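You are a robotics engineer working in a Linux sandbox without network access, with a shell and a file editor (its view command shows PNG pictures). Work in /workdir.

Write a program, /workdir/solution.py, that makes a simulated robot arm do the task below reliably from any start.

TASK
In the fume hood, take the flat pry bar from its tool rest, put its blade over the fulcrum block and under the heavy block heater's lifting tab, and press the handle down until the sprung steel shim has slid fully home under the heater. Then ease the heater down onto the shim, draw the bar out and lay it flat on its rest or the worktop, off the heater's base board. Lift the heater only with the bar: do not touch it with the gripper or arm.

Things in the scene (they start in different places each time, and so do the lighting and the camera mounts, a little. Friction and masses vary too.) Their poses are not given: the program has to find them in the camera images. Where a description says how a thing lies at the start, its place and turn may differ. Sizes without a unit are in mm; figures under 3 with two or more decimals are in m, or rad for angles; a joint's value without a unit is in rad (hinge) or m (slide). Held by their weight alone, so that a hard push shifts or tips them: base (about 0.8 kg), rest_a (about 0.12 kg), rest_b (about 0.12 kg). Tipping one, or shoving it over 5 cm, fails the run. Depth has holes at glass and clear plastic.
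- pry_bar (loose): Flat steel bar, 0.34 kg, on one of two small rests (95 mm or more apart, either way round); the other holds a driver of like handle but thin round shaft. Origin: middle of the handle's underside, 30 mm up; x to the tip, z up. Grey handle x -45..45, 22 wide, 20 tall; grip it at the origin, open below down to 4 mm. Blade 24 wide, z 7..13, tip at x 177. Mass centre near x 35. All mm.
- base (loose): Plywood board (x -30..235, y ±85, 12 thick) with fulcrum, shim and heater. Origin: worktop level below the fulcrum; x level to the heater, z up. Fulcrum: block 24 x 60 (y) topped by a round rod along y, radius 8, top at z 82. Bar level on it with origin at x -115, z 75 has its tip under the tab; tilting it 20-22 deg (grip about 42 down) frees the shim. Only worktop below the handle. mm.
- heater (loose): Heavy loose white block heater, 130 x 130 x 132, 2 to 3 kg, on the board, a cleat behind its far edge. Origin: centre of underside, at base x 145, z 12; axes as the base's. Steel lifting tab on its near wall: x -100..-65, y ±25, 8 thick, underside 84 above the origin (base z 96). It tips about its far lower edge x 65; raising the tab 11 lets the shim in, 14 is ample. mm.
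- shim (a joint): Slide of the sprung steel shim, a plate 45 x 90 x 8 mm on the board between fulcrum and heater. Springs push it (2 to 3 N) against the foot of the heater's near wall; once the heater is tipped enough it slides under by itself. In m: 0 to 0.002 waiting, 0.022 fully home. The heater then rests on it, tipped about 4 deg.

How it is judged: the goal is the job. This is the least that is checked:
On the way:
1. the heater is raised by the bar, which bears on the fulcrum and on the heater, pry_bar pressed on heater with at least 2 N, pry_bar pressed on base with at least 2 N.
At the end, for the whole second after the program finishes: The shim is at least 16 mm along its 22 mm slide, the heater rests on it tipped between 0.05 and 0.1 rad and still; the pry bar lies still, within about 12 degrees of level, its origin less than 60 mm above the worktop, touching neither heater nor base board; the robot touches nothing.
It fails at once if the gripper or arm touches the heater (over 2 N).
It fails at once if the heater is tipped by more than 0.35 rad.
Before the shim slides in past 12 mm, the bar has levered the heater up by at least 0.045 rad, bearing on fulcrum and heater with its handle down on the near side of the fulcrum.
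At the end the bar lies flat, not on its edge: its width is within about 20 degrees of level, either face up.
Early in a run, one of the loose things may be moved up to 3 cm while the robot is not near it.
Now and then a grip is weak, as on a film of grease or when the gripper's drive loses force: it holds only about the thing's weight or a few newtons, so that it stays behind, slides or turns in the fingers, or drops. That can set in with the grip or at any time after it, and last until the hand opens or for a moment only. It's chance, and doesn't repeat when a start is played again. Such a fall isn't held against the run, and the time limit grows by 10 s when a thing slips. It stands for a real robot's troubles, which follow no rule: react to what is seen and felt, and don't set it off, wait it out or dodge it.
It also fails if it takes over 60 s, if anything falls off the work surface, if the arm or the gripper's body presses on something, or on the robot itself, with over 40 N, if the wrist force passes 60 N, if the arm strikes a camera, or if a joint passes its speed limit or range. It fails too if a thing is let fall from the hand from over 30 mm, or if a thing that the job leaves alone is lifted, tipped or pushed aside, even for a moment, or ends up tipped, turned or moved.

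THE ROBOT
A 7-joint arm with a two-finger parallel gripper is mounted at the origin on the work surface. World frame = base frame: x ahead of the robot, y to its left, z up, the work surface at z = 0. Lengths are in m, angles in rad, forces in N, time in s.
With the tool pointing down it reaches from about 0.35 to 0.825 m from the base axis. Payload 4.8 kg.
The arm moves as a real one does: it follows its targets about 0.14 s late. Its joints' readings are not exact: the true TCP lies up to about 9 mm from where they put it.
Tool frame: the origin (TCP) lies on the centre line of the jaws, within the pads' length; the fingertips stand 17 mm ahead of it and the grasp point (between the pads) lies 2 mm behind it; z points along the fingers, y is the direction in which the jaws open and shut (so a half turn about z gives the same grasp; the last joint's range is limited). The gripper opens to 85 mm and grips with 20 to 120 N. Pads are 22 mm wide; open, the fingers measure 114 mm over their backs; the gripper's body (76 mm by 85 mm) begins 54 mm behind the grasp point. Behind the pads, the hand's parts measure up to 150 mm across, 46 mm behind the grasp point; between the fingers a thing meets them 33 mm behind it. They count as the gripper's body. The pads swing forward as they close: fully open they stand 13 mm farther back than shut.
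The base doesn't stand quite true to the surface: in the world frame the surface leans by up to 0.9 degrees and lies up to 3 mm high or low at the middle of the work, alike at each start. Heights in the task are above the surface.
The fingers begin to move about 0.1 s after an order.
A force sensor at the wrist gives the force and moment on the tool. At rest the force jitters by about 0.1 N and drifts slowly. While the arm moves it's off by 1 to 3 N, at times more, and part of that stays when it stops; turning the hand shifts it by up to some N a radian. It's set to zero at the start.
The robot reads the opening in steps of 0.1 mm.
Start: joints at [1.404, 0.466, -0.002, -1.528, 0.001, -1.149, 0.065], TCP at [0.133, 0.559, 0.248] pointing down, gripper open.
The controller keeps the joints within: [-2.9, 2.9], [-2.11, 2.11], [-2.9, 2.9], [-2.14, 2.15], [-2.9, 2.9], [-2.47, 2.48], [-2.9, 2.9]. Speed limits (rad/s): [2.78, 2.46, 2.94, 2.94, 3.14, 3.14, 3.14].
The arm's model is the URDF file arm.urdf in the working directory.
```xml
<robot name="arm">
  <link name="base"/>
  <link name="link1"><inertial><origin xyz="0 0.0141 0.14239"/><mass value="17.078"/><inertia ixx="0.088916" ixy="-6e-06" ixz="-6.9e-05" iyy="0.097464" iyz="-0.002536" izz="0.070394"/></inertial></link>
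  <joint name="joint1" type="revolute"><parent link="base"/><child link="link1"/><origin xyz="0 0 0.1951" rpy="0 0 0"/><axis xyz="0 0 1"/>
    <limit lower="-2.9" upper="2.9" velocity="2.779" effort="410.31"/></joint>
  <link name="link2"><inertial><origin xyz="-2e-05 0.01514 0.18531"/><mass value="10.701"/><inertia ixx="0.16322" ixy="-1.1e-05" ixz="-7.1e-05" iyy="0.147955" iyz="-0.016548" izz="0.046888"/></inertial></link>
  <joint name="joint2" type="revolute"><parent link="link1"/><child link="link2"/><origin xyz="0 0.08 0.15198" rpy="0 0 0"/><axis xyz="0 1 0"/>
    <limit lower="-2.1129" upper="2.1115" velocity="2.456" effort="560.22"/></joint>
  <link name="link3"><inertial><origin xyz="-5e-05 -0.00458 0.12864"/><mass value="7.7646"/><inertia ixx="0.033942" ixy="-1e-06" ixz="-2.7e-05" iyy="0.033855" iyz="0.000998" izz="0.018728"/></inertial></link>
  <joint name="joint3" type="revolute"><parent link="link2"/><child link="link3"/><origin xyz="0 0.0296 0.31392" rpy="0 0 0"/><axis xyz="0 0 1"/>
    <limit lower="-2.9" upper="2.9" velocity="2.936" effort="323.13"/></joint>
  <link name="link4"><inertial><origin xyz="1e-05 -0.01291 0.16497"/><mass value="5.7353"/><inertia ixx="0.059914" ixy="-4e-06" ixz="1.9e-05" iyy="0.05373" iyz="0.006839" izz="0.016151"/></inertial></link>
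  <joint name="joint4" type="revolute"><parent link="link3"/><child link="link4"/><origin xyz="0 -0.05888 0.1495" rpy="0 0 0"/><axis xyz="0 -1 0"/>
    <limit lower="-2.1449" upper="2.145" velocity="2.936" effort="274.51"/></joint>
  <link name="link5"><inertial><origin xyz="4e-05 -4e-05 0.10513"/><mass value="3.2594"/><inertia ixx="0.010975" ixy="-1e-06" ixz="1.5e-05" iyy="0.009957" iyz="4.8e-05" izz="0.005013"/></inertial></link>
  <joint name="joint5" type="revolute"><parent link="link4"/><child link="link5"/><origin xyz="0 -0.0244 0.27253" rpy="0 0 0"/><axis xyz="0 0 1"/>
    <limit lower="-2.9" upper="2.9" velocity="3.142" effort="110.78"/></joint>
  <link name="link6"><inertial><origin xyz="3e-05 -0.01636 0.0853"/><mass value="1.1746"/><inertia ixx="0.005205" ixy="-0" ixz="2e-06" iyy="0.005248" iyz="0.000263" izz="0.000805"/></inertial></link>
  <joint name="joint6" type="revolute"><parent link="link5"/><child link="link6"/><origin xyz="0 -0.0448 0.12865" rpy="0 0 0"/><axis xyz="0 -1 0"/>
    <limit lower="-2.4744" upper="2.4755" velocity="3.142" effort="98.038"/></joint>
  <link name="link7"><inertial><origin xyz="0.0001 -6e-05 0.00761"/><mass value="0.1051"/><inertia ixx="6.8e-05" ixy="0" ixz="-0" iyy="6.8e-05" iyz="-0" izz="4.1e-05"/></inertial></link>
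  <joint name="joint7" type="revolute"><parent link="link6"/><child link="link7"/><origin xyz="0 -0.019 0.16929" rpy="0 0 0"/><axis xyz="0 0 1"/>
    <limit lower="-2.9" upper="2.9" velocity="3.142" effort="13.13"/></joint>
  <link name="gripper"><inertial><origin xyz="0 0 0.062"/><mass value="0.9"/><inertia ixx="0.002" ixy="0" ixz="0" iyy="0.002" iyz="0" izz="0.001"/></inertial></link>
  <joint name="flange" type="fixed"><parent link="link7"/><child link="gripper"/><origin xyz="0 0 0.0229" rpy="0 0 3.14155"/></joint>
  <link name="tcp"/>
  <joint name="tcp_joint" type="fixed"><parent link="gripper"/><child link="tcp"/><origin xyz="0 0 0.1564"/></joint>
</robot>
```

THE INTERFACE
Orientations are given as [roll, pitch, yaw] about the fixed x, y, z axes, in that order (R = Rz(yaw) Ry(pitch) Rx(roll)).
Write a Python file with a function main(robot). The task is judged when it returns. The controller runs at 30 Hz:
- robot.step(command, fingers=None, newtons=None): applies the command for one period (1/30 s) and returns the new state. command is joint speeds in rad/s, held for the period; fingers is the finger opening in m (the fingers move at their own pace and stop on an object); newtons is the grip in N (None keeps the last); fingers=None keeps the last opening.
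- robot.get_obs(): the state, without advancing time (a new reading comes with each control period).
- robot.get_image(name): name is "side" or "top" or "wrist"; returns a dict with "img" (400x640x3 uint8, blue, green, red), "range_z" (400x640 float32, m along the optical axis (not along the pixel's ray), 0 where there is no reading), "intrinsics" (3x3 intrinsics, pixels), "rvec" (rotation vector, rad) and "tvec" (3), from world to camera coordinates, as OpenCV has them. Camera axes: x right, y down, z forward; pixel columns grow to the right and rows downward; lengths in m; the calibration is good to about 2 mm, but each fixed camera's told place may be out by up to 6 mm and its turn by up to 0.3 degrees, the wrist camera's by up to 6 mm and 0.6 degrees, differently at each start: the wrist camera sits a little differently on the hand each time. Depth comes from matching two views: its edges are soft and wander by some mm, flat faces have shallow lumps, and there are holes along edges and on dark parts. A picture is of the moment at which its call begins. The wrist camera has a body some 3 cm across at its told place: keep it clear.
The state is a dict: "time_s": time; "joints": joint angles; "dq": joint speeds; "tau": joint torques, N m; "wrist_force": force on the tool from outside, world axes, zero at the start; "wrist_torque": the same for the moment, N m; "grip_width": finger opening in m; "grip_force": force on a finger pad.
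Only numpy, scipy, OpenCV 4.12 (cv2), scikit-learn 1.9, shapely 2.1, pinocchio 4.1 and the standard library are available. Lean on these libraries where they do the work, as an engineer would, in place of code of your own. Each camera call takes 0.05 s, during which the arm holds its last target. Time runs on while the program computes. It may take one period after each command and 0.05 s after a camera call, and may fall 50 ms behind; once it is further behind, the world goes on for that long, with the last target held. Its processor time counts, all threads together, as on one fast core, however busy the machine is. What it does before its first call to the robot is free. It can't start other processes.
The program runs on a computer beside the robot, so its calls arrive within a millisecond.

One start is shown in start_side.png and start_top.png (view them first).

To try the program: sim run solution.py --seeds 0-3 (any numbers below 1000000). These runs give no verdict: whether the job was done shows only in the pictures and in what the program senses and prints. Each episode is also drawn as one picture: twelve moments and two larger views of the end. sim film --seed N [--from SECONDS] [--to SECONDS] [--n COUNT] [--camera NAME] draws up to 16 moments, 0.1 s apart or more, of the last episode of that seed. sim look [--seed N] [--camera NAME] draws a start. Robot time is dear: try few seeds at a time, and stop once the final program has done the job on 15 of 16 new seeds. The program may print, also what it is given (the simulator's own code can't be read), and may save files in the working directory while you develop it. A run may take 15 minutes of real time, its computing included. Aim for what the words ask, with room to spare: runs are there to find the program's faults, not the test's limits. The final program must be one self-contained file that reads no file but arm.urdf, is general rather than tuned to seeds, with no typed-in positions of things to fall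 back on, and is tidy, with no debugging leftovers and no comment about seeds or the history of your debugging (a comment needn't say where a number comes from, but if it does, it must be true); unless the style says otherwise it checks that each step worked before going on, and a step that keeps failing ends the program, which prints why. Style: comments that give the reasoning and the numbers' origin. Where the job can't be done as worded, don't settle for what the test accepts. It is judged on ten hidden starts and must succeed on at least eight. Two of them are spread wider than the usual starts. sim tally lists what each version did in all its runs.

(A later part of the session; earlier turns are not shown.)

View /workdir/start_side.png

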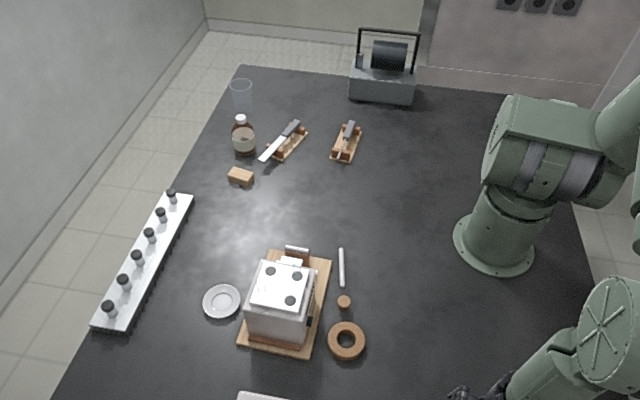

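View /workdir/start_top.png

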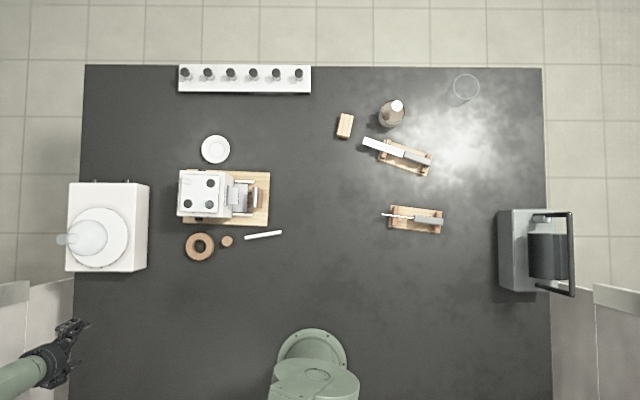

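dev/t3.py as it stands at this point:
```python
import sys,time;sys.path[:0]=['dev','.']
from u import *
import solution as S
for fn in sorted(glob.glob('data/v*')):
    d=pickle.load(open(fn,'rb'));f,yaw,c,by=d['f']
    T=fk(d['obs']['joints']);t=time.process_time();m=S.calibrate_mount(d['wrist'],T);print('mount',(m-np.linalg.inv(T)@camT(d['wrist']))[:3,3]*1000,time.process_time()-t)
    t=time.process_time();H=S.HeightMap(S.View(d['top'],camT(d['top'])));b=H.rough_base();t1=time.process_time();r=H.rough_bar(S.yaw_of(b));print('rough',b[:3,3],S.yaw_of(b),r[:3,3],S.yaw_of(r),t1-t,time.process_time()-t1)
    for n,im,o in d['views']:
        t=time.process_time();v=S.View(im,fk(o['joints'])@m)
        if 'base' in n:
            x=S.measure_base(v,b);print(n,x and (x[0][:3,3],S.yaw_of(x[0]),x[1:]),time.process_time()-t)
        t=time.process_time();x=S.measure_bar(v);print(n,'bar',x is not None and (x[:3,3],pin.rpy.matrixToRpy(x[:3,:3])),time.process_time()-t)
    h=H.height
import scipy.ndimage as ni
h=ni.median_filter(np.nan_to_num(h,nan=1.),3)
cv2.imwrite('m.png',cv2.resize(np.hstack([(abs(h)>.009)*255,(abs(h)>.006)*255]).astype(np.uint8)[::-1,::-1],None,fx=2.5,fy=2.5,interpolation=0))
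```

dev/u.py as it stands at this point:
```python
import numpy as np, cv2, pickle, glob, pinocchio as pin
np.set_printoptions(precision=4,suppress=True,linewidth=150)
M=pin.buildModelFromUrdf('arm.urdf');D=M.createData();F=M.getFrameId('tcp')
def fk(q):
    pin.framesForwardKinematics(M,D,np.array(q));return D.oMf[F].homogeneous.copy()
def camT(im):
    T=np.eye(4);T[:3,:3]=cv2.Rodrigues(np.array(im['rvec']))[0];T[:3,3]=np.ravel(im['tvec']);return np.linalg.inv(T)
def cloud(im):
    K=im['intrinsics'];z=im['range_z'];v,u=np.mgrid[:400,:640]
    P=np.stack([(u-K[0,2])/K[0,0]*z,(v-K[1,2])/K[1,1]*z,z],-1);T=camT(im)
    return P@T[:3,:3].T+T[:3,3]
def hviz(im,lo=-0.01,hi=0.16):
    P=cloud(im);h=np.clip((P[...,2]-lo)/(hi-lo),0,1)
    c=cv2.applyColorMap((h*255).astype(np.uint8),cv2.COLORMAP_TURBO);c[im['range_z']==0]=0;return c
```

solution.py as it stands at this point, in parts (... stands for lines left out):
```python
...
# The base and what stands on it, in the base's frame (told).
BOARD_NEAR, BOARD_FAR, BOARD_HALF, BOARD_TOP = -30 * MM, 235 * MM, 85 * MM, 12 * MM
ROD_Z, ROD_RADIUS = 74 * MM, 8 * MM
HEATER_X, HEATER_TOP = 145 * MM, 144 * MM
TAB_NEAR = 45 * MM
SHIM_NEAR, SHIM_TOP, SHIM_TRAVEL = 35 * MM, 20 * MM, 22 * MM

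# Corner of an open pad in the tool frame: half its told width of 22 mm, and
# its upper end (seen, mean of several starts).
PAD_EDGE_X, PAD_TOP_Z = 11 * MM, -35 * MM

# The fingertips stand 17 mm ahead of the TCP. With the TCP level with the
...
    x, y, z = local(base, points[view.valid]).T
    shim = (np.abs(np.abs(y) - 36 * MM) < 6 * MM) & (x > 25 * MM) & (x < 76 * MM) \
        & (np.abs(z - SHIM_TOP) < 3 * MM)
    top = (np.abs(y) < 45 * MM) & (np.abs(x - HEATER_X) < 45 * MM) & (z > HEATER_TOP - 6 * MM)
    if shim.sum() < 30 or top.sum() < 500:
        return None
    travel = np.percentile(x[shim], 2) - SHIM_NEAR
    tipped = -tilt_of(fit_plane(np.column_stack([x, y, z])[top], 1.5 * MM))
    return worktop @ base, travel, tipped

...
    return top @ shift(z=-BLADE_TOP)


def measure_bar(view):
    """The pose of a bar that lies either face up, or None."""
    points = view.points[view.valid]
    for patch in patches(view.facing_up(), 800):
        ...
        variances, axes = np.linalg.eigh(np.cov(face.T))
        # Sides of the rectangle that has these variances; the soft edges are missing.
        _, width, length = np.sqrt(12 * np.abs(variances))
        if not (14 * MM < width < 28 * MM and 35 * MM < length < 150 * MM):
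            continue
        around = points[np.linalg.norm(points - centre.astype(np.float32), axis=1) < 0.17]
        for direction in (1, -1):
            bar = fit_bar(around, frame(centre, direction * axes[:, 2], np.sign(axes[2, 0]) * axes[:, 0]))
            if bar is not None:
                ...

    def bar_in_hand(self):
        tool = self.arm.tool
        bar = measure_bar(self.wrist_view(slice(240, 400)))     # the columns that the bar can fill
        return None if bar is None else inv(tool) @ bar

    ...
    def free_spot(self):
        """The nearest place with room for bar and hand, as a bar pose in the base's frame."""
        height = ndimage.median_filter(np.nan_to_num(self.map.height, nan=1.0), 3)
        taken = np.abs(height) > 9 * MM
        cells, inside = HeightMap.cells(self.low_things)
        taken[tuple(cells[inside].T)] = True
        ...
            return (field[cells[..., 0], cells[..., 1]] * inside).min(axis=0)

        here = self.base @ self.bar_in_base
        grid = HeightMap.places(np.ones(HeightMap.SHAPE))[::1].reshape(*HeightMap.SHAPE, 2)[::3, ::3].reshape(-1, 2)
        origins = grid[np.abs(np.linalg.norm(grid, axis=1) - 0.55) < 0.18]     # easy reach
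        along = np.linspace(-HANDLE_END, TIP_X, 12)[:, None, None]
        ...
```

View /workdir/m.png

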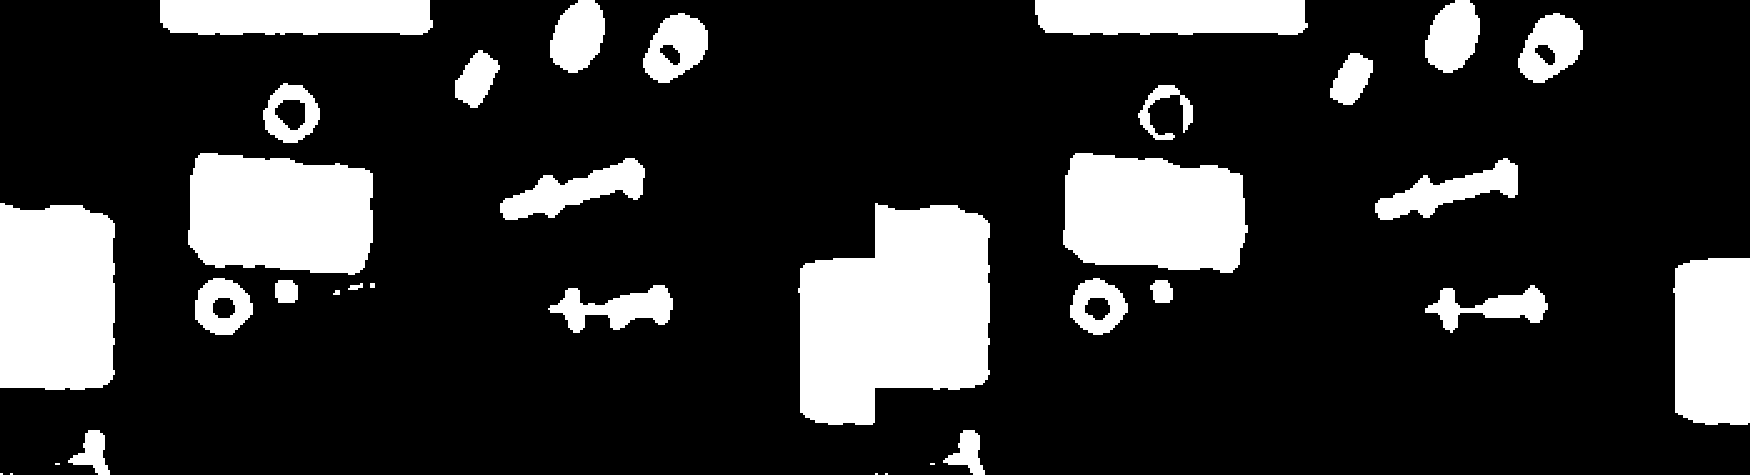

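```bash
cd /workdir; python - <<'E'
s=open('solution.py').read()
def rep(a,b):
    global s
    assert s.count(a)==1,a
    s=s.replace(a,b)
rep('''    top = (np.abs(y) < 45 * MM) & (np.abs(x - HEATER_X) < 45 * MM) & (z > HEATER_TOP - 6 * MM)
    if shim.sum() < 30 or top.sum() < 500:''','''    tab = (np.abs(y) < 18 * MM) & (np.abs(x - 64 * MM) < 5 * MM) & (z > TAB_TOP - 5 * MM)
    if shim.sum() < 30 or tab.sum() < 30:''')
rep('''    tipped = -tilt_of(fit_plane(np.column_stack([x, y, z])[top], 1.5 * MM))''','''    tipped = np.median((z[tab] - TAB_TOP) / (HEATER_HINGE_X - x[tab]))''')
rep('''HEATER_X, HEATER_TOP = 145 * MM, 144 * MM
TAB_NEAR = 45 * MM''','''HEATER_X, HEATER_HINGE_X, HEATER_TOP = 145 * MM, 210 * MM, 144 * MM
TAB_NEAR, TAB_TOP = 45 * MM, 104 * MM''')
rep('''        if not (14 * MM < width < 28 * MM and 35 * MM < length < 150 * MM):
            continue''','''        if not (14 * MM < width < 28 * MM and 35 * MM < length < 150 * MM):
            continue
        if centre[2] > ceiling:
            continue''')
rep('''def measure_bar(view):
    """The pose of a bar that lies either face up, or None."""''','''def measure_bar(view, ceiling=TAB_TOP):
    """The pose of a bar that lies either face up, or None.

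    The ceiling keeps the ledges on top of the heater from passing for a blade.
    """''')
rep('''measure_bar(self.wrist_view(slice(240, 400)))     # the columns that the bar can fill''','''measure_bar(self.wrist_view(slice(240, 400)), np.inf)     # the columns that the bar can fill''')
rep("11 * MM, -35 * MM","11 * MM, -36 * MM")
rep("taken = np.abs(height) > 9 * MM","taken = np.abs(height) > 6 * MM")
rep("HeightMap.SHAPE))[::1].reshape","HeightMap.SHAPE)).reshape")
open('solution.py','w').write(s)
E
cat > dev/wrap.py <<'E'
import sys,os,time,pickle,numpy as np
sys.path.insert(0,'/workdir')
import solution as S
class P:
    def __init__(s,r): s.r=r;s.log=[];s.im=[]
    def get_obs(s): return s.r.get_obs()
    def step(s,c,f=None,n=None):
        o=s.r.step(c,f,n);s.log.append((o,np.array(c),f,n));return o
    def get_image(s,n):
        im=s.r.get_image(n);s.im.append((n,len(s.log),im));return im
def main(robot):
    p=P(robot)
    try: S.main(p)
    finally:
        k=f'{p.log[0][0]["joints"][0]:.7f}'[-5:]
        print('log',k);pickle.dump((p.log,p.im),open(f'data/r{k}.pkl','wb'))
E
OMP_NUM_THREADS=1 OPENBLAS_NUM_THREADS=1 python dev/t3.py | grep "^base (" ; time sim run dev/wrap.py --seeds 0
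```

```text
base (array([0.5078, 0.0236, 0.0006]), np.float64(1.7237770216028672), (np.float64(0.001242900239532517), np.float64(-0.0026886906841941663))) 0.060706711999999996
base (array([ 0.5106,  0.1929, -0.0014]), np.float64(1.431648895147717), (np.float64(0.0006868284289157228), np.float64(0.0038747322106181944))) 0.043020064999999885
base (array([ 0.6181,  0.1096, -0.0016]), np.float64(1.9311557255698333), (np.float64(9.466051009308224e-05), np.float64(0.001470285151191953))) 0.04372650999999994
base (array([0.5435, 0.1453, 0.0001]), np.float64(1.5126852532562034), (np.float64(0.0002537116698935679), np.float64(-0.0016508808206968824))) 0.041391479000000064
seed 0: stopped at 26.37 s: the force at the wrist passed 60 N (26.37 s, 0.26 s of it while the program computed)
  peaks (forces smoothed over 0.04 s; joint_speed as a share of its limit): {'wrist_N': 60.3, 'joint_speed': 0.59}
  printed:
    Traceback (most recent call last):
      File "/workdir/dev/wrap.py", line 13, in main
        try: S.main(p)
             ~~~~~~^^^
      File "/workdir/solution.py", line 863, in main
        Job(robot).run()
        ~~~~~~~~~~~~~~^^
      File "/workdir/solution.py", line 853, in run
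        self.lay_down()
        ~~~~~~~~~~~~~^^
      File "/workdir/solution.py", line 829, in lay_down
        self.release()
        ~~~~~~~~~~~~^^
      File "/workdir/solution.py", line 696, in release
        arm.wait(0.45, fingers=AJAR)
        ~~~~~~~~^^^^^^^^^^^^^^^^^^^^
      File "/workdir/solution.py", line 446, in wait
        self.step(None, fingers, newtons)
        ~~~~~~~~~^^^^^^^^^^^^^^^^^^^^^^^^
      File "/workdir/solution.py", line 442, in step
        self.obs = self.robot.step(speed, fingers, newtons)
                   ~~~~~~~~~~~~~~~^^^^^^^^^^^^^^^^^^^^^^^^^
      File "/workdir/dev/wrap.py", line 8, in step
        o=s.r.step(c,f,n);s.log.append((o,np.array(c),f,n));return o
    Over: ended
    
    During handling of the above exception, another exception occurred:
    
    Traceback (most recent call last):
      File "/workdir/dev/wrap.py", line 16, in main
        print('log',k);pickle.dump((p.log,p.im),open(f'data/r{k}.pkl','wb'))
                       ~~~~~~~~~~~^^^^^^^^^^^^^^^^^^^^^^^^^^^^^^^^^^^^^^^^^^
    OSError: [Errno 27] File too large
      2.7 s  shim 1.1 mm in, heater tipped 0.003 rad
      5.8 s  base moved 0.6
      7.6 s  bar gripped 0.019723 [ 0.2 -0.3 19.9] [ 0.3 -0.2  0.2]
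     12.4 s  base moved 0.2
     13.9 s  fulcrum error 0.2
     16.1 s  tilt 0.1 F [ 0.3 -0.4  0.3] M -0.13 gap -0.07 [-0.1  0.3 -0. ] [ 0.  -0.   0.2]
     16.2 s  tilt 0.3 F [ 0.4 -0.7  0.7] M -0.11 gap -0.13 [-0.   0.1 -0. ] [-0.  -0.   0.1]
     16.4 s  tilt 0.8 F [-0.4 -0.2  2.9] M -0.11 gap -0.18 [-0.1  0.3 -0. ] [-0.1 -0.   0.2]
     16.6 s  tilt 1.5 F [-0.4 -1.3  7.1] M 0.48 gap -0.03 [-0.1  0.3 -0. ] [-0.1 -0.   0.2]
     16.7 s  tilt 3.0 F [ 0.9 -0.3  4.2] M 0.32 gap 0.15 [ 0.2  0.1 -0. ] [ 0.1 -1.3  0. ]
     16.9 s  tilt 4.8 F [ 0.1 -0.8  0.2] M -0.13 gap 0.17 [ 0.   0.1 -0. ] [-0.2 -0.1  0. ]
     17.1 s  tilt 6.0 F [ 0.  -0.5  1.2] M -0.18 gap 0.12 [ 0.   0.1 -0. ] [-0.2 -0.1  0. ]
     17.2 s  tilt 8.1 F [3.6 0.3 8.3] M -0.03 gap 0.07 [-0.   0.2 -0. ] [-0.1 -0.   0.1]
     17.4 s  tilt 10.2 F [2.9 0.8 7.3] M -0.16 gap 0.04 [-0.   0.3 -0. ] [ 0.  -0.1  0.2]
     17.6 s  tilt 11.6 F [-0.6  1.   6.1] M -0.19 gap 0.00 [-0.   0.3 -0. ] [ 0.  -0.1  0.2]
     17.7 s  tilt 13.7 F [0.9 2.4 3.4] M -0.54 gap -0.18 [-0.1  0.2 -0. ] [-0.1  0.2  0.1]
     17.9 s  tilt 15.6 F [-0.2  1.4  2.3] M -0.97 gap -0.51 [-0.4  0.  -0. ] [0.2 1.  0.2]
     18.1 s  tilt 16.7 F [ 0.5 -1.   6.5] M -0.35 gap -0.75 [-0.4  0.  -0. ] [0.2 1.  0.2]
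     18.2 s  tilt 18.1 F [ 0.6 -0.7 11.4] M 0.32 gap -0.75 [-0.1  0.2 -0.1] [ 0.  -0.1  0. ]
     18.4 s  tilt 19.2 F [ 1.4  0.7 12.2] M 0.41 gap -0.58 [ 0.2  0.3 -0.1] [-0.  -1.1  0.1]
     18.6 s  tilt 19.6 F [ 1.1  1.5 12.3] M 0.37 gap -0.43 [ 0.2  0.3 -0.1] [-0.  -1.1  0.1]
     18.8 s  tilt 20.0 F [-5.6 -0.6 13.6] M 0.24 gap -0.26 [ 0.1  0.2 -0. ] [ 0.1 -1.   0.2]
     19.0 s  tilt 20.1 F [ 1.1  0.7 12.8] M 0.52 gap -0.11 [ 0.2 -0.1 -0. ] [ 0.  -1.3 -0.1]
     19.2 s  tilt 20.1 F [ 1.4 -0.7 11.8] M 0.49 gap 0.10 [ 0.1  0.2 -0. ] [ 0.1 -1.1  0.3]
     19.3 s  tilt 20.0 F [ 0.6 -2.1 11.9] M 0.37 gap 0.24 [ 0.1  0.2 -0. ] [ 0.1 -1.1  0.3]
     19.6 s  tilt 20.0 F [ 0.3 -4.  12.3] M 0.44 gap 0.50 [ 0.1  0.1 -0. ] [ 0.1 -1.1 -0.2]
     19.7 s  tilt 19.8 F [-1.5 -4.2 13.1] M 0.43 gap 0.66 [ 0.2  0.2 -0. ] [-0.  -1.2 -0.2]
     19.9 s  tilt 19.4 F [-6.6 -0.8 12.8] M 0.41 gap 0.82 [ 0.1  0.1 -0. ] [-0.  -1.4 -0.2]
     20.1 s  tilt 18.9 F [-3.9 -2.6 14.1] M 0.58 gap 1.02 [ 0.1  0.1 -0. ] [-0.  -1.4 -0.2]
     20.2 s  tilt 17.7 F [-3.6 -3.2 17.1] M 0.94 gap 1.34 [ 0.3  0.2 -0.1] [-0.  -1.9 -0.1]
     20.4 s  tilt 16.2 F [-3.2 -4.1 13.2] M 0.99 gap 1.74 [ 0.6  0.2 -0.1] [ 0.  -2.6 -0.2]
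     20.6 s  tilt 15.2 F [-3.9 -3.4 12.2] M 0.52 gap 1.95 [ 0.6  0.2 -0.1] [ 0.  -2.6 -0.2]
     20.7 s  tilt 13.5 F [-1.  -0.1  7.7] M 0.54 gap 2.15 [ 0.8  0.  -0.1] [-0.1 -2.6 -0.2]
     20.9 s  tilt 11.4 F [-0.4  0.5  0.5] M 0.41 gap 2.36 [ 0.6  0.  -0.1] [ 0.  -2.2  0.1]
     21.1 s  tilt 10.3 F [ 0.  -0.   0.5] M -0.22 gap 2.31 [ 0.6  0.  -0.1] [ 0.  -2.2  0.1]
     21.2 s  tilt 8.5 F [ 0.5 -0.7  0.9] M -0.17 gap 2.25 [ 0.5  0.  -0.1] [ 0.  -1.2  0.1]
     21.4 s  tilt 6.8 F [ 0.9 -0.5  0.4] M -0.19 gap 2.17 [ 0.4  0.3 -0. ] [-0.  -1.2  0.3]
     21.6 s  tilt 6.0 F [ 0.5  0.  -0.5] M -0.23 gap 2.07 [ 0.4  0.3 -0. ] [-0.  -1.2  0.3]
     21.7 s  tilt 4.8 F [ 0.7 -0.4  0.3] M -0.16 gap 2.00 [ 0.6  0.1 -0.1] [ 0.  -1.2  0.2]
     21.9 s  tilt 3.8 F [ 0.6 -0.3  0.9] M -0.22 gap 1.91 [ 0.6  0.2 -0. ] [ 0.  -1.2  0.3]
     22.1 s  tilt 3.4 F [ 0.5 -0.   0.5] M -0.19 gap 1.83 [ 0.6  0.2 -0. ] [ 0.  -1.2  0.3]
     26.3 s  laid at [-0.27387995 -0.06281394  0.00263957]
    log 44048
seed 0 drawn, picture: /workdir/pics/film_7_0.png
1 run

real	0m37.810s
user	0m0.023s
sys	0m0.004s
```

View /workdir/pics/film_7_0.png

```bash
cd /workdir; wc -l solution.py; ls -la data; cat > dev/t4.py <<'E'
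import sys;sys.path[:0]=['dev','.']
from u import *
L=pickle.load(open(f'data/r{sys.argv[1]}.pkl','rb'))
a,b=map(float,sys.argv[2:4]);st=int(sys.argv[4]) if len(sys.argv)>4 else 1
np.set_printoptions(precision=2)
for o,c,f,n,q in L[::st]:
    if a<=o['time_s']<=b:
        T=fk(o['joints']);print(f"{o['time_s']:.2f}",T[:3,3]*1000,(fk(q)-T)[:3,3]*1000,o['wrist_force'],o['wrist_torque'],f"{o['grip_width']*1000:.1f} {o['grip_force']:.0f}")
E
python - <<'E'
import pickle,pickletools
s=open('/workdir/dev/wrap.py').read()
s=s.replace("s.log.append((o,np.array(c),f,n))","s.q=s.q+np.array(c)/30;s.log.append((o,np.array(c),f,n,s.q))").replace("s.im=[]","s.im=[];s.q=np.array(r.get_obs()['joints'])")
s=s.replace("pickle.dump((p.log,p.im),","pickle.dump(p.log,").replace("s.im.append((n,len(s.log),im));","")
open('/workdir/dev/wrap.py','w').write(s)
# salvage the log from the truncated pickle
class U(pickle._Unpickler): pass
u=U(open('/workdir/data/r44048.pkl','rb'))
try:u.load()
except Exception as e: print(type(e))
import numpy as np
L=[v for v in u.memo.values() if isinstance(v,list) and len(v)>300][0]
q=np.array(L[0][0]['joints']);M=[]
for o,c,f,n in L: q=q+c/30;M.append((o,c,f,n,q))
pickle.dump(M,open('/workdir/data/r44048.pkl','wb'))
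E
python dev/t4.py 44048 6.5 8.2; echo; python dev/t4.py 44048 13.2 14.4;echo; python dev/t4.py 44048 25 27; sim film --seed 0 --from 14 --to 26.3 --n 16 --camera wrist
```

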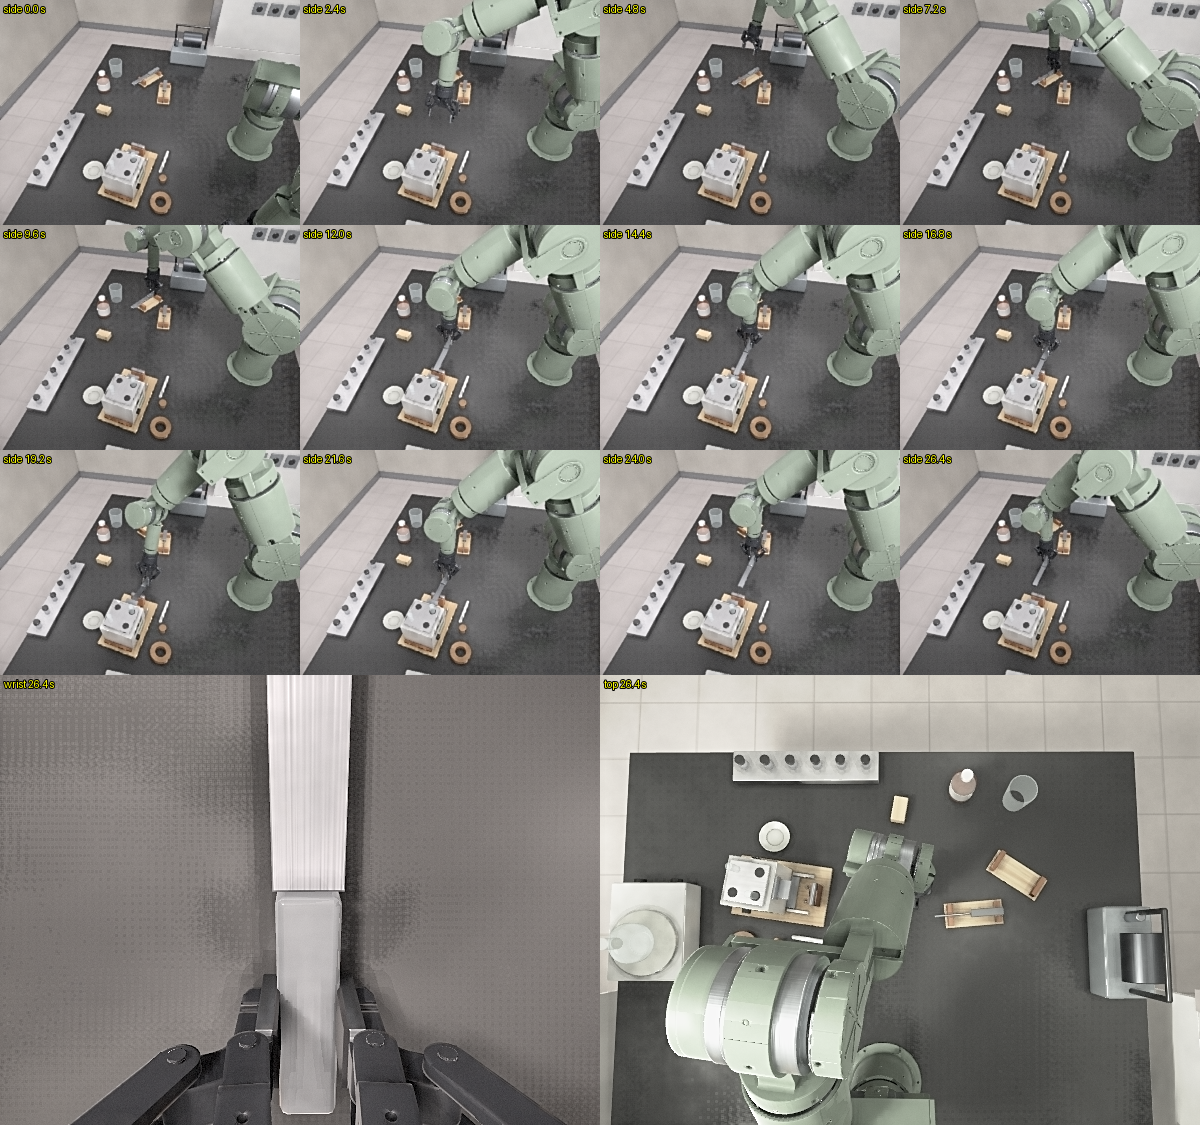

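```text
865 solution.py
total 132544
drwxr-xr-x 2 agent agent     4096 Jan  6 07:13 .
drwxr-xr-x 5 agent agent     4096 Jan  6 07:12 ..
-rw-r--r-- 1 agent agent 67108864 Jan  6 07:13 r44048.pkl
-rw-r--r-- 1 agent agent  5377693 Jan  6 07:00 s1799218824.999_938.pkl
-rw-r--r-- 1 agent agent  5377693 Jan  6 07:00 s1799218825.079_939.pkl
-rw-r--r-- 1 agent agent 14460424 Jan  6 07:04 v1799219090.860_1824.pkl
-rw-r--r-- 1 agent agent 14460424 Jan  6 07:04 v1799219090.877_1822.pkl
-rw-r--r-- 1 agent agent 14460424 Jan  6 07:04 v1799219091.404_1828.pkl
-rw-r--r-- 1 agent agent 14460424 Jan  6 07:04 v1799219091.405_1826.pkl
<class 'EOFError'>
6.51 [ 563.83 -405.93   61.9 ] [ -1.3    1.   -13.85] [-0.96 -0.56 -0.57] [-0.   -0.05 -0.01] 50.0 0
6.54 [ 563.08 -405.49   57.13] [ -0.57   0.58 -10.56] [-0.26 -0.84 -0.35] [ 0.   -0.04 -0.01] 50.0 0
6.58 [ 562.33 -405.06   52.76] [ 0.16  0.16 -7.18] [-0.15 -0.27 -0.57] [ 0.01 -0.04 -0.01] 50.0 0
6.61 [ 561.67 -404.71   48.97] [ 0.82 -0.19 -3.95] [ 0.07 -0.24 -0.87] [-0.01 -0.03  0.01] 50.0 0
6.64 [ 561.13 -404.43   45.91] [ 1.35 -0.47 -1.12] [ 0.59 -0.16 -0.64] [ 0.01 -0.02 -0.  ] 50.0 0
6.67 [ 560.78 -404.24   43.66] [ 1.7  -0.66  1.1 ] [ 0.43  0.07 -0.64] [ 0.01 -0.03 -0.01] 50.0 0
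6.71 [ 560.64 -404.16   42.25] [ 1.84 -0.74  2.5 ] [ 0.95  0.24 -0.63] [ 0.01 -0.04 -0.01] 50.0 0
6.74 [ 560.7  -404.21   41.67] [ 1.78 -0.69  3.08] [ 0.35  0.13 -0.78] [ 0.01 -0.03 -0.01] 50.0 0
6.78 [ 560.89 -404.33   41.53] [ 1.59 -0.57  3.22] [ 0.43 -0.12 -0.11] [ 0.   -0.04 -0.  ] 50.0 0
6.81 [ 561.02 -404.42   41.41] [ 1.46 -0.48  3.34] [ 0.35 -0.16 -0.43] [-0.   -0.03 -0.  ] 50.0 0
6.84 [ 561.13 -404.5    41.39] [ 1.35 -0.4   3.36] [ 0.33  0.07 -0.44] [-0.   -0.04 -0.  ] 50.0 0
6.88 [ 561.22 -404.57   41.47] [ 1.26 -0.33  3.28] [ 0.35  0.06 -0.14] [ 0.01 -0.03 -0.  ] 50.0 0
6.91 [ 561.33 -404.63   41.68] [ 1.15 -0.27  3.08] [ 0.05  0.34 -0.05] [ 0.01 -0.02 -0.  ] 50.0 0
6.94 [ 561.48 -404.73   42.04] [ 1.   -0.17  2.72] [ 0.33  0.12 -0.2 ] [-0.01 -0.03 -0.  ] 46.5 0
6.97 [ 561.67 -404.84   42.49] [ 0.81 -0.06  2.27] [ 0.27  0.07 -0.14] [ 0.   -0.02  0.  ] 41.7 0
7.01 [ 561.87 -404.96   43.01] [0.61 0.06 1.75] [ 0.23 -0.19 -0.27] [ 0.   -0.04 -0.01] 36.8 0
7.04 [ 562.1  -405.07   43.56] [0.38 0.17 1.19] [ 0.36 -0.3  -0.24] [-0.01 -0.02 -0.  ] 31.7 0
7.08 [ 562.32 -405.18   44.1 ] [0.16 0.28 0.65] [ 0.33 -0.03 -0.1 ] [-0.01 -0.03  0.  ] 26.7 0
7.11 [ 562.55 -405.29   44.63] [-0.07  0.39  0.12] [ 2.64 -2.04 -0.3 ] [ 0.22  0.34 -0.07] 21.8 6
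7.14 [ 562.71 -405.37   45.04] [-0.23  0.47 -0.28] [ 0.24  0.29 -3.09] [-0.07  0.02  0.01] 21.4 25
7.17 [ 562.85 -405.44   45.39] [-0.37  0.54 -0.64] [ 0.36  0.24 -2.91] [-0.06 -0.   -0.01] 21.4 25
7.21 [ 562.93 -405.46   45.59] [-0.45  0.56 -0.84] [ 0.35  0.26 -3.37] [-0.06  0.01 -0.01] 21.4 25
7.24 [ 562.99 -405.49   45.72] [-0.51  0.59 -0.97] [ 0.71  0.26 -3.56] [-0.07 -0.   -0.  ] 21.4 25
7.28 [ 563.01 -405.5    45.77] [-0.53  0.6  -1.02] [ 0.64  0.18 -3.65] [-0.07  0.   -0.01] 21.4 25
7.31 [ 562.99 -405.49   45.76] [-0.51  0.59 -1.01] [ 0.57  0.21 -3.85] [-0.06  0.02 -0.  ] 19.7 93
7.34 [ 563.   -405.5    45.77] [-0.52  0.6  -1.01] [ 0.69 -0.06 -3.52] [-0.08  0.   -0.  ] 19.7 93
7.38 [ 563.   -405.5    45.76] [-0.53  0.6  -1.  ] [ 0.71  0.12 -3.74] [-0.07  0.01  0.  ] 19.7 93
7.41 [ 563.01 -405.5    45.77] [-0.53  0.6  -1.01] [ 0.51 -0.01 -3.57] [-0.07  0.   -0.01] 19.7 93
7.44 [ 563.   -405.49   45.76] [-0.52  0.59 -1.  ] [ 0.52  0.09 -3.66] [-0.08  0.   -0.01] 19.7 93
7.47 [ 563.   -405.5    45.77] [-0.53  0.6  -1.01] [ 0.64  0.05 -3.7 ] [-0.07  0.   -0.01] 19.7 93
7.51 [ 563.   -405.5    45.76] [-0.52  0.6  -1.01] [ 0.56  0.14 -3.72] [-0.08  0.01 -0.  ] 19.7 93
7.54 [ 563.   -405.49   45.76] [-0.52  0.59 -1.01] [ 0.67  0.26 -3.58] [-0.07  0.01 -0.01] 19.7 93
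7.58 [ 563.   -405.5    45.76] [-0.52  0.6  -1.01] [ 0.63  0.1  -3.65] [-0.07 -0.   -0.01] 19.7 93
7.66 [ 563.14 -405.32   45.7 ] [-0.66  0.42 -0.88] [ 0.63  0.13 -3.72] [-0.08  0.   -0.01] 19.7 93
7.69 [ 563.24 -405.19   45.65] [-0.75  0.29 -0.46] [ 0.62  0.2  -3.56] [-0.07  0.    0.  ] 19.7 93
7.72 [ 563.34 -405.05   45.58] [-0.82  0.13  0.51] [ 0.47  0.18 -3.85] [-0.07  0.01 -0.01] 19.7 93
7.76 [ 563.44 -404.9    45.51] [-0.87 -0.03  2.16] [ 0.8   0.44 -3.76] [-0.05 -0.01  0.  ] 19.7 93
7.79 [ 563.48 -404.91   45.56] [-0.84 -0.04  4.44] [ 0.76  0.42 -4.  ] [-0.06  0.   -0.01] 19.7 93
7.83 [ 563.54 -405.05   45.82] [-0.81  0.07  7.24] [ 0.63  0.27 -4.15] [-0.07  0.02 -0.01] 19.7 93
7.91 [ 564.13 -405.83   48.12] [-1.27  0.82  8.69] [ 1.25  0.18 -3.45] [-0.13 -0.07 -0.01] 19.7 93
7.94 [ 563.95 -405.8    49.63] [-0.97  0.75 11.5 ] [ 0.67 -0.2  -3.7 ] [-0.12 -0.03 -0.  ] 19.7 93
7.97 [ 563.41 -405.48   51.47] [-0.28  0.39 14.42] [ 0.24 -0.48 -3.99] [-0.1  -0.01 -0.01] 19.7 93
8.01 [ 562.67 -405.06   53.67] [ 0.62 -0.09 17.25] [ 0.35 -0.37 -4.27] [-0.07 -0.01 -0.  ] 19.7 93
8.04 [ 561.78 -404.64   56.33] [ 1.68 -0.55 19.7 ] [ 0.66  0.18 -4.42] [-0.07 -0.03 -0.01] 19.7 93
8.07 [ 560.79 -404.24   59.52] [ 2.82 -1.   21.54] [ 0.66  0.74 -4.44] [-0.07 -0.01 -0.01] 19.7 93
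8.16 [ 558.97 -403.61   69.64] [ 4.79 -1.67 16.18] [-1.1   0.15 -3.71] [-0.03  0.1   0.01] 19.7 93
8.19 [ 559.59 -404.02   74.18] [ 4.3  -1.3  15.96] [-0.14  0.65 -3.37] [-0.08  0.04  0.  ] 19.7 93

13.22 [493.65  44.22  97.88] [-0.61  0.11 -1.37] [-0.39 -0.12 -3.26] [-0.1   0.   -0.01] 19.7 94
13.26 [493.91  44.39  97.8 ] [-0.89 -0.06 -1.61] [-0.42  0.1  -3.41] [-0.1   0.    0.01] 19.7 94
13.29 [494.15  44.6   97.66] [-1.14 -0.26 -1.81] [-0.02 -0.1  -3.44] [-0.09 -0.03  0.01] 19.7 94
13.32 [494.15  44.79  97.4 ] [-1.14 -0.45 -1.88] [-0.3  -0.26 -3.34] [-0.1  -0.01  0.  ] 19.7 94
13.36 [494.02  44.94  97.12] [-1.02 -0.6  -1.93] [-0.42  0.03 -3.36] [-0.08  0.02  0.  ] 19.7 94
13.39 [493.84  44.99  96.81] [-0.85 -0.64 -1.96] [-0.46  0.26 -3.37] [-0.07  0.02  0.  ] 19.7 94
13.43 [493.71  44.83  96.56] [-0.73 -0.48 -2.03] [-0.73  0.49 -3.17] [-0.08  0.02 -0.  ] 19.7 94
13.46 [493.66  44.67  96.33] [-0.69 -0.32 -2.15] [-0.91  0.36 -3.17] [-0.09  0.03  0.01] 19.7 94
13.49 [493.66  44.58  96.12] [-0.71 -0.22 -2.27] [-1.1   0.34 -3.4 ] [-0.08  0.02  0.01] 19.7 94
13.53 [493.72  44.55  95.93] [-0.77 -0.19 -2.41] [-0.87  0.45 -3.21] [-0.07  0.02 -0.01] 19.7 94
13.56 [493.79  44.56  95.7 ] [-0.86 -0.2  -2.51] [-0.81  0.31 -3.4 ] [-0.07  0.01  0.  ] 19.7 94
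13.59 [493.84  44.55  95.41] [-0.91 -0.18 -2.55] [-0.45  0.18 -3.44] [-0.08  0.01  0.  ] 19.7 94
13.62 [493.87  44.55  95.06] [-0.95 -0.18 -2.54] [-0.62  0.01 -3.52] [-0.08  0.    0.  ] 19.7 94
13.66 [493.87  44.53  94.66] [-0.96 -0.15 -2.47] [-0.48 -0.14 -3.43] [-0.09  0.01 -0.  ] 19.7 94
13.69 [493.84  44.52  94.23] [-0.95 -0.14 -2.37] [-0.31  0.26 -3.29] [-0.08 -0.    0.  ] 19.7 94
13.72 [493.77  44.51  93.76] [-0.88 -0.12 -2.24] [-0.56  0.16 -3.54] [-0.08  0.   -0.  ] 19.7 94
13.76 [493.68  44.49  93.28] [-0.81 -0.1  -2.1 ] [-0.14  0.09 -3.53] [-0.08 -0.   -0.  ] 19.7 94
13.79 [493.6   44.49  92.81] [-0.73 -0.1  -1.96] [-0.47 -0.14 -3.26] [-0.08 -0.01 -0.  ] 19.7 94
13.82 [493.53  44.47  92.36] [-0.67 -0.08 -1.84] [-0.45  0.12 -2.79] [ 0.02 -0.02 -0.02] 19.7 94
13.86 [493.49  44.46  91.95] [0.05 0.01 0.41] [-0.41  0.19 -1.95] [ 0.11 -0.05 -0.03] 19.7 94
13.89 [493.44  44.47  91.59] [0.09 0.01 0.77] [-0.05  0.48 -1.65] [ 0.22 -0.09 -0.05] 19.7 94
13.97 [493.44  44.41  91.38] [0.09 0.06 1.02] [-0.86  0.74 -0.79] [ 0.31 -0.03 -0.01] 19.7 94
14.01 [493.47  44.36  91.35] [0.03 0.1  1.28] [-0.75  0.83 -0.84] [ 0.33 -0.    0.03] 19.7 94
14.04 [493.49  44.34  91.34] [-0.07  0.11  1.76] [-0.78  0.92 -0.9 ] [0.34 0.   0.03] 19.7 94
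14.07 [493.52  44.29  91.32] [-0.19  0.13  2.44] [-0.73  0.84 -0.79] [0.34 0.01 0.04] 19.7 94
14.11 [493.56  44.25  91.31] [-0.34  0.14  3.18] [-0.81  0.86 -0.68] [0.35 0.01 0.04] 19.7 94
14.14 [493.61  44.16  91.3 ] [-0.48  0.2   3.84] [-0.72  0.94 -0.94] [0.37 0.01 0.04] 19.7 94
14.22 [493.89  43.99  91.65] [-0.84  0.35  3.96] [-0.93  0.65 -1.5 ] [0.25 0.05 0.06] 19.7 94
14.26 [494.09  43.97  92.04] [-1.07  0.37  3.8 ] [-0.18  0.28 -2.25] [ 0.14 -0.04  0.03] 19.7 94
14.29 [493.88  43.96  92.57] [-0.86  0.38  3.31] [-0.27  0.48 -2.76] [ 0.02 -0.03 -0.02] 19.7 94
14.32 [493.6   43.97  93.21] [-0.58  0.39  2.67] [-0.68  0.33 -3.65] [-0.09  0.03  0.  ] 19.7 94
14.36 [493.52  44.01  93.89] [-0.47  0.52  1.99] [-0.6   0.07 -3.49] [-0.1   0.02  0.  ] 19.7 94
14.39 [493.62  44.07  94.55] [-0.52  0.87  1.33] [-0.39 -0.15 -3.33] [-0.09  0.01  0.  ] 19.7 94

25.02 [544.61 -88.3   80.33] [ -8.72  -0.09 -29.37] [ 0.41 -0.07 -2.65] [-0.05 -0.05 -0.  ] 19.7 94
25.06 [544.9  -88.73  75.91] [ -9.18   0.4  -30.6 ] [ 0.82  0.27 -2.3 ] [-0.07 -0.05 -0.  ] 19.7 94
25.09 [544.39 -89.12  70.34] [ -8.82   0.84 -30.07] [ 0.7   0.45 -2.88] [-0.07 -0.05 -0.  ] 19.7 94
25.18 [540.63 -89.6   54.04] [ -5.19   1.37 -17.97] [-0.51 -0.65 -3.92] [-0.09 -0.03  0.01] 19.7 94
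25.21 [538.5  -89.55  47.91] [ -3.15   1.35 -15.09] [ 0.08 -0.96 -3.4 ] [-0.1   0.05  0.01] 19.7 94
25.24 [536.64 -89.31  42.43] [ -1.36   1.14 -11.85] [-0.16 -1.55 -3.76] [-0.09  0.06  0.01] 19.7 94
25.27 [535.42 -89.07  37.69] [-0.18  0.92 -8.42] [-0.75 -0.24 -3.62] [-0.06  0.04  0.01] 19.7 94
25.31 [534.64 -88.89  33.73] [ 0.58  0.74 -4.99] [-0.66  0.27 -3.96] [-0.06  0.01 -0.  ] 19.7 94
25.34 [534.13 -88.8   30.61] [ 1.09  0.65 -1.96] [-1.34 -0.   -4.53] [-0.07 -0.    0.  ] 19.7 94
25.43 [533.64 -88.7   26.67] [1.58 0.55 1.98] [-0.42  0.18 -4.51] [-0.08  0.01  0.  ] 19.7 94
25.46 [533.86 -88.66  26.46] [1.32 0.53 0.69] [-0.45  0.32 -3.28] [-0.08 -0.02 -0.  ] 19.7 94
25.49 [534.12 -88.66  26.39] [ 1.01  0.54 -0.74] [-0.46  0.43 -3.44] [-0.08  0.04  0.01] 19.7 94
25.52 [534.55 -88.67  26.38] [ 0.54  0.57 -2.23] [-0.33  0.05 -3.19] [-0.06  0.02  0.  ] 19.7 94
25.56 [535.08 -88.71  26.27] [-0.01  0.62 -2.51] [-0.46  0.12 -3.4 ] [-0.09  0.01  0.  ] 19.7 94
25.59 [535.65 -88.71  26.1 ] [-0.59  0.62 -2.74] [ 0.2  -0.16 -3.34] [-0.09 -0.03  0.  ] 19.7 94
25.62 [536.1  -88.63  25.89] [-1.04  0.54 -2.92] [-0.26 -0.11 -3.25] [-0.08 -0.02  0.  ] 19.7 94
25.66 [536.35 -88.5   25.65] [-1.31  0.42 -3.09] [-0.34  0.38 -3.34] [-0.07 -0.01  0.01] 19.7 94
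25.69 [536.48 -88.36  25.43] [-1.46  0.28 -3.27] [-0.66  0.16 -2.97] [-0.08 -0.    0.01] 19.7 94
25.73 [536.59 -88.23  25.22] [-1.57  0.16 -3.46] [-0.73  0.2  -2.98] [-0.07  0.01  0.  ] 19.7 94
25.76 [536.69 -88.14  25.03] [-1.69  0.07 -3.67] [-0.43  0.39 -2.71] [-0.07  0.01  0.01] 19.7 94
25.79 [536.84 -88.08  24.88] [-1.85  0.01 -3.92] [-0.52  0.23 -2.99] [-0.07  0.01  0.  ] 19.7 94
25.82 [536.98 -88.04  24.74] [-2.   -0.02 -4.18] [-0.6   0.13 -3.13] [-0.08  0.02  0.  ] 19.7 94
25.86 [537.14 -88.01  24.62] [-2.18 -0.04 -4.46] [-0.52  0.33 -3.05] [-0.08  0.01  0.  ] 19.7 94
25.89 [537.28 -87.99  24.45] [-2.32 -0.07 -4.69] [-0.46  0.33 -3.02] [-0.08  0.01 -0.  ] 19.7 94
25.93 [537.37 -87.96  24.18] [-2.43 -0.09 -4.82] [-0.37  0.12 -2.91] [-0.08  0.   -0.  ] 19.7 94
25.96 [537.39 -87.9   23.78] [-2.46 -0.14 -4.82] [-0.26 -0.11 -2.73] [-0.09  0.    0.01] 19.7 94
25.99 [537.31 -87.84  23.24] [-2.39 -0.2  -4.68] [-0.66  0.07 -2.56] [-0.08  0.    0.  ] 19.7 94
26.02 [537.15 -87.78  22.58] [-2.24 -0.26 -4.42] [-0.47  0.23 -2.83] [-0.07  0.   -0.  ] 19.7 94
26.06 [536.91 -87.69  21.82] [-2.02 -0.34 -4.06] [-0.58  0.01 -2.69] [-0.08  0.    0.  ] 19.7 94
26.09 [536.64 -87.61  21.01] [-1.76 -0.42 -3.65] [-0.34 -0.17 -3.08] [-0.08  0.   -0.01] 19.7 94
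26.12 [536.36 -87.53  20.17] [-1.48 -0.49 -3.2 ] [ 0.06 -0.11 -3.04] [-0.08 -0.01  0.  ] 19.7 94
26.16 [536.08 -87.46  19.35] [-1.22 -0.56 -2.78] [ 0.01 -0.48 -4.  ] [-0.09 -0.01  0.  ] 19.7 94
26.19 [535.81 -87.38  18.56] [-0.96 -0.63 -2.4 ] [-0.87 -0.07 -3.84] [-0.09  0.01 -0.  ] 19.7 94
26.23 [535.61 -87.32  17.84] [-0.77 -0.69 -2.08] [-0.55  0.45  0.71] [-0.05 -0.08  0.03] 19.7 94
26.26 [535.59 -87.24  17.28] [-0.77 -0.76 -1.92] [0.18 3.12 8.44] [ 0.03 -0.05  0.01] 19.7 95
26.29 [535.64 -87.17  16.93] [-0.04 -0.07  0.35] [-4.74  5.53 40.03] [0.28 1.05 0.01] 19.7 100
26.32 [535.63 -87.18  16.84] [-0.03 -0.06  0.44] [-7.15  7.04 63.88] [0.6  1.53 0.05] 19.7 103
26.36 [535.65 -87.19  16.84] [-0.05 -0.06  0.44] [-7.46  9.75 65.44] [1.14 1.61 0.08] 19.7 103
picture: /workdir/pics/part_0_0.png
```

View /workdir/pics/part_0_0.png

```bash
cd /workdir; cat > dev/exp1.py <<'E'
import sys,numpy as np
sys.path.insert(0,'/workdir')
import solution as S
def main(robot):
    j=S.Job(robot);a=j.arm
    st=a.target
    j.survey_base(np.r_[0.4*(st[:2,3]+j.base[:2,3]),0.4]);j.survey_bar();j.grasp()
    g=a.target
    j.carry(S.shift(z=.015)@j.bar_in_base,.03)
    def show(t,n,**k):
        for i in range(n):
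            a.step(**k);print(t,f"{a.obs['time_s']:.2f} {a.obs['grip_width']*1e3:.1f} {a.obs['grip_force']:.0f}",np.round(a.force,1))
    show('n20',8,fingers=0.,newtons=20)
    for w in (.0205,.0210,.0214):
        show(w,8,fingers=w)
    print(np.round(np.linalg.inv(j.held)@j.bar_in_hand(),4))
    show('reclose',6,fingers=0.,newtons=20)
    b=a.force[2]
    def stop():
        print(np.round(a.tool[2,3]-g[2,3],4),np.round(a.force,1));return a.force[2]-b>7
    a.creep(np.array([0,0,-1.]),.035,.02,stop);show('after',10)
E
sim run dev/exp1.py --seeds 1
```

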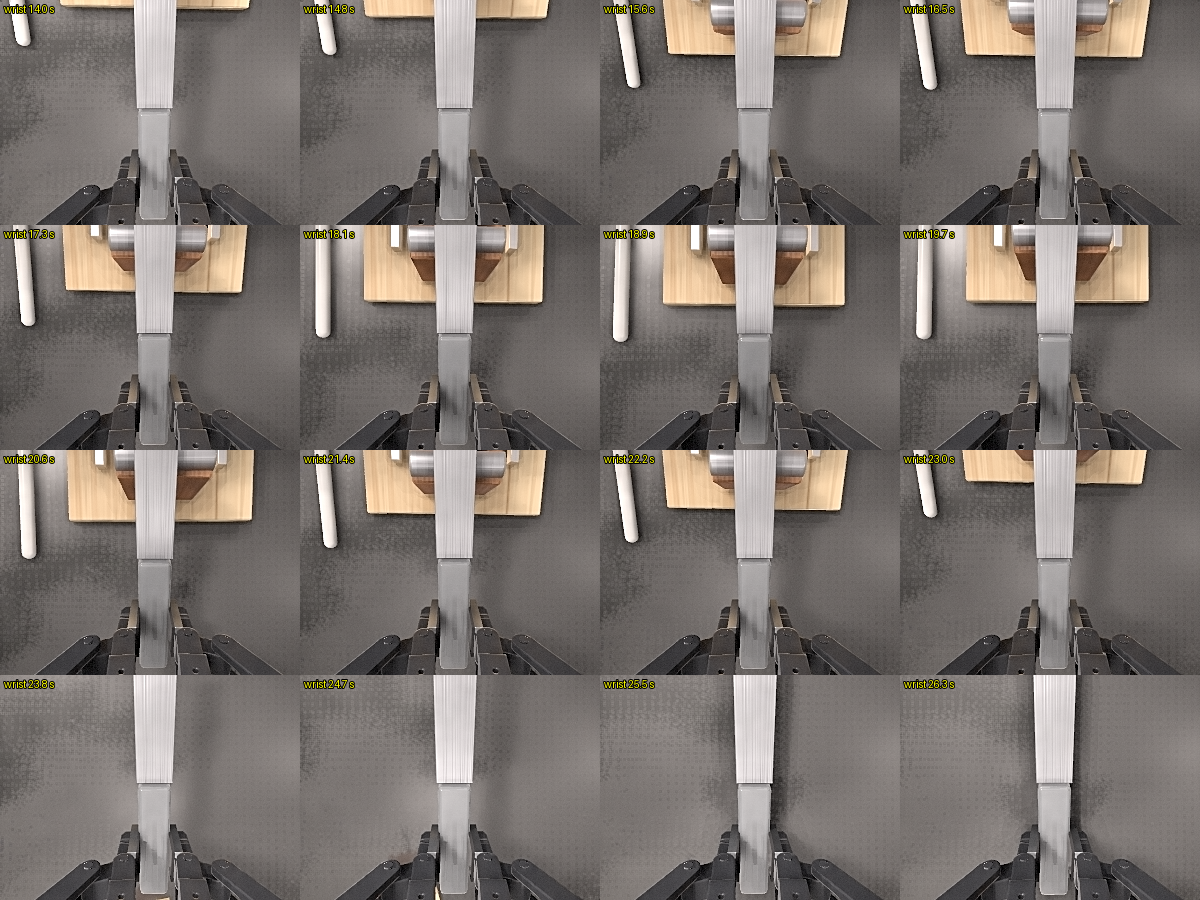

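```text
seed 1: stopped at 9.90 s: the force at the wrist passed 60 N (9.9 s, 0.16 s of it while the program computed)
  peaks (forces smoothed over 0.04 s; joint_speed as a share of its limit): {'wrist_N': 60.13, 'joint_speed': 0.74}
  printed:
      3.0 s  shim 0.9 mm in, heater tipped -0.003 rad
      5.3 s  base moved 0.7
      7.0 s  bar gripped 0.019723 [ 0.4  0.1 20.6] [ 0.1 -0.1 -0.2]
    n20 7.72 19.7 92 [ 0.8  0.5 -2.7]
    n20 7.76 19.7 92 [ 0.8  0.2 -2.4]
    n20 7.79 19.7 92 [ 0.6  0.4 -2.7]
    n20 7.83 19.7 92 [ 0.6  0.9 -2.8]
    n20 7.86 19.7 92 [ 0.7  0.6 -3.3]
    n20 7.89 19.7 92 [ 0.7  0.6 -3.3]
    n20 7.92 19.7 92 [ 0.6  0.5 -3.1]
    n20 7.96 19.7 92 [ 0.7  0.5 -3.3]
    0.0205 7.99 19.7 92 [ 0.8  0.5 -3. ]
    0.0205 8.03 19.7 92 [ 0.7  0.6 -3.2]
    0.0205 8.06 19.7 92 [ 0.6  0.6 -3.1]
    0.0205 8.09 20.6 55 [ 0.7  0.5 -2.9]
    0.0205 8.12 20.7 52 [ 0.9  0.5 -3.1]
    0.0205 8.16 20.7 52 [ 0.9  0.6 -3.1]
    0.0205 8.19 20.7 52 [ 0.7  0.7 -3.1]
    0.0205 8.22 20.7 52 [ 0.7  0.5 -3. ]
    0.021 8.26 20.7 52 [ 0.7  0.5 -3.1]
    0.021 8.29 20.7 52 [ 0.7  0.6 -3. ]
    0.021 8.32 20.7 52 [ 0.7  0.6 -3. ]
    0.021 8.36 21.1 36 [ 0.8  0.4 -3.1]
    0.021 8.39 21.2 35 [ 0.8  0.5 -3. ]
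    0.021 8.43 21.2 35 [ 0.7  0.4 -3. ]
    0.021 8.46 21.2 35 [ 0.7  0.5 -3.1]
    0.021 8.49 21.2 35 [ 0.8  0.6 -3.2]
    0.0214 8.53 21.2 35 [ 0.5  0.6 -3.2]
    0.0214 8.56 21.2 35 [ 0.4  0.6 -3.2]
    0.0214 8.59 21.2 35 [ 0.5  0.7 -3.2]
    0.0214 8.62 21.4 22 [ 0.6  0.8 -3.2]
    0.0214 8.66 21.5 21 [ 0.2  0.7 -3.3]
    0.0214 8.69 21.5 21 [ 0.3  0.5 -3.3]
    0.0214 8.72 21.5 21 [ 0.4  0.6 -3.3]
    0.0214 8.76 21.5 21 [ 0.5  0.7 -3.2]
    [[ 1.0e+00 -6.0e-04  7.0e-04 -0.0e+00]
     [ 6.0e-04  1.0e+00  1.2e-03 -1.0e-04]
     [-7.0e-04 -1.2e-03  1.0e+00  3.0e-04]
     [ 0.0e+00  0.0e+00  0.0e+00  1.0e+00]]
    reclose 8.84 21.5 21 [ 0.5  0.7 -3.1]
    reclose 8.88 21.5 21 [ 0.4  0.7 -3.1]
    reclose 8.91 21.5 21 [ 0.4  0.7 -3.3]
    reclose 8.94 21.5 21 [ 0.3  0.6 -3.1]
    reclose 8.97 21.5 21 [ 0.3  0.7 -3.2]
    reclose 9.01 21.5 21 [ 0.4  0.7 -3.2]
    0.0151 [ 0.4  0.7 -3.2]
    0.0151 [ 0.3  0.6 -3.1]
    0.0151 [ 0.5  0.6 -3.1]
    0.015 [ 0.4  0.8 -2.8]
    0.0146 [ 0.7  0.8 -2.9]
    0.0141 [ 0.6  0.6 -2.4]
    0.0133 [-0.1  1.2 -2.8]
    0.0123 [-0.1  1.2 -3.3]
    0.0112 [ 0.7  1.  -3.4]
    0.0099 [ 0.3  0.5 -3.1]
    0.0087 [ 0.1  0.1 -3.4]
    0.0074 [ 0.3  1.  -3.9]
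    0.0062 [ 0.7  0.5 -2.9]
    0.0049 [ 0.8  0.4 -3.4]
    0.0035 [ 0.7  0.5 -3.2]
    0.0021 [ 0.5  1.  -3.1]
    0.0007 [ 0.7  1.4 -2.7]
    -0.0002 [-1.3  7.3 52.1]
    after 9.71 21.5 28 [-3.5 11.6 50.9]
    after 9.74 21.5 29 [-2.9 12.8 54.4]
    after 9.78 21.5 28 [-2.3  9.6 46.2]
    after 9.81 21.5 29 [-2.6 11.8 54.9]
    after 9.84 21.5 30 [-3.2 13.  58.6]
    after 9.88 21.5 30 [-3.4 13.4 59.5]
seed 1 drawn, picture: /workdir/pics/film_8_1.png
1 run
```

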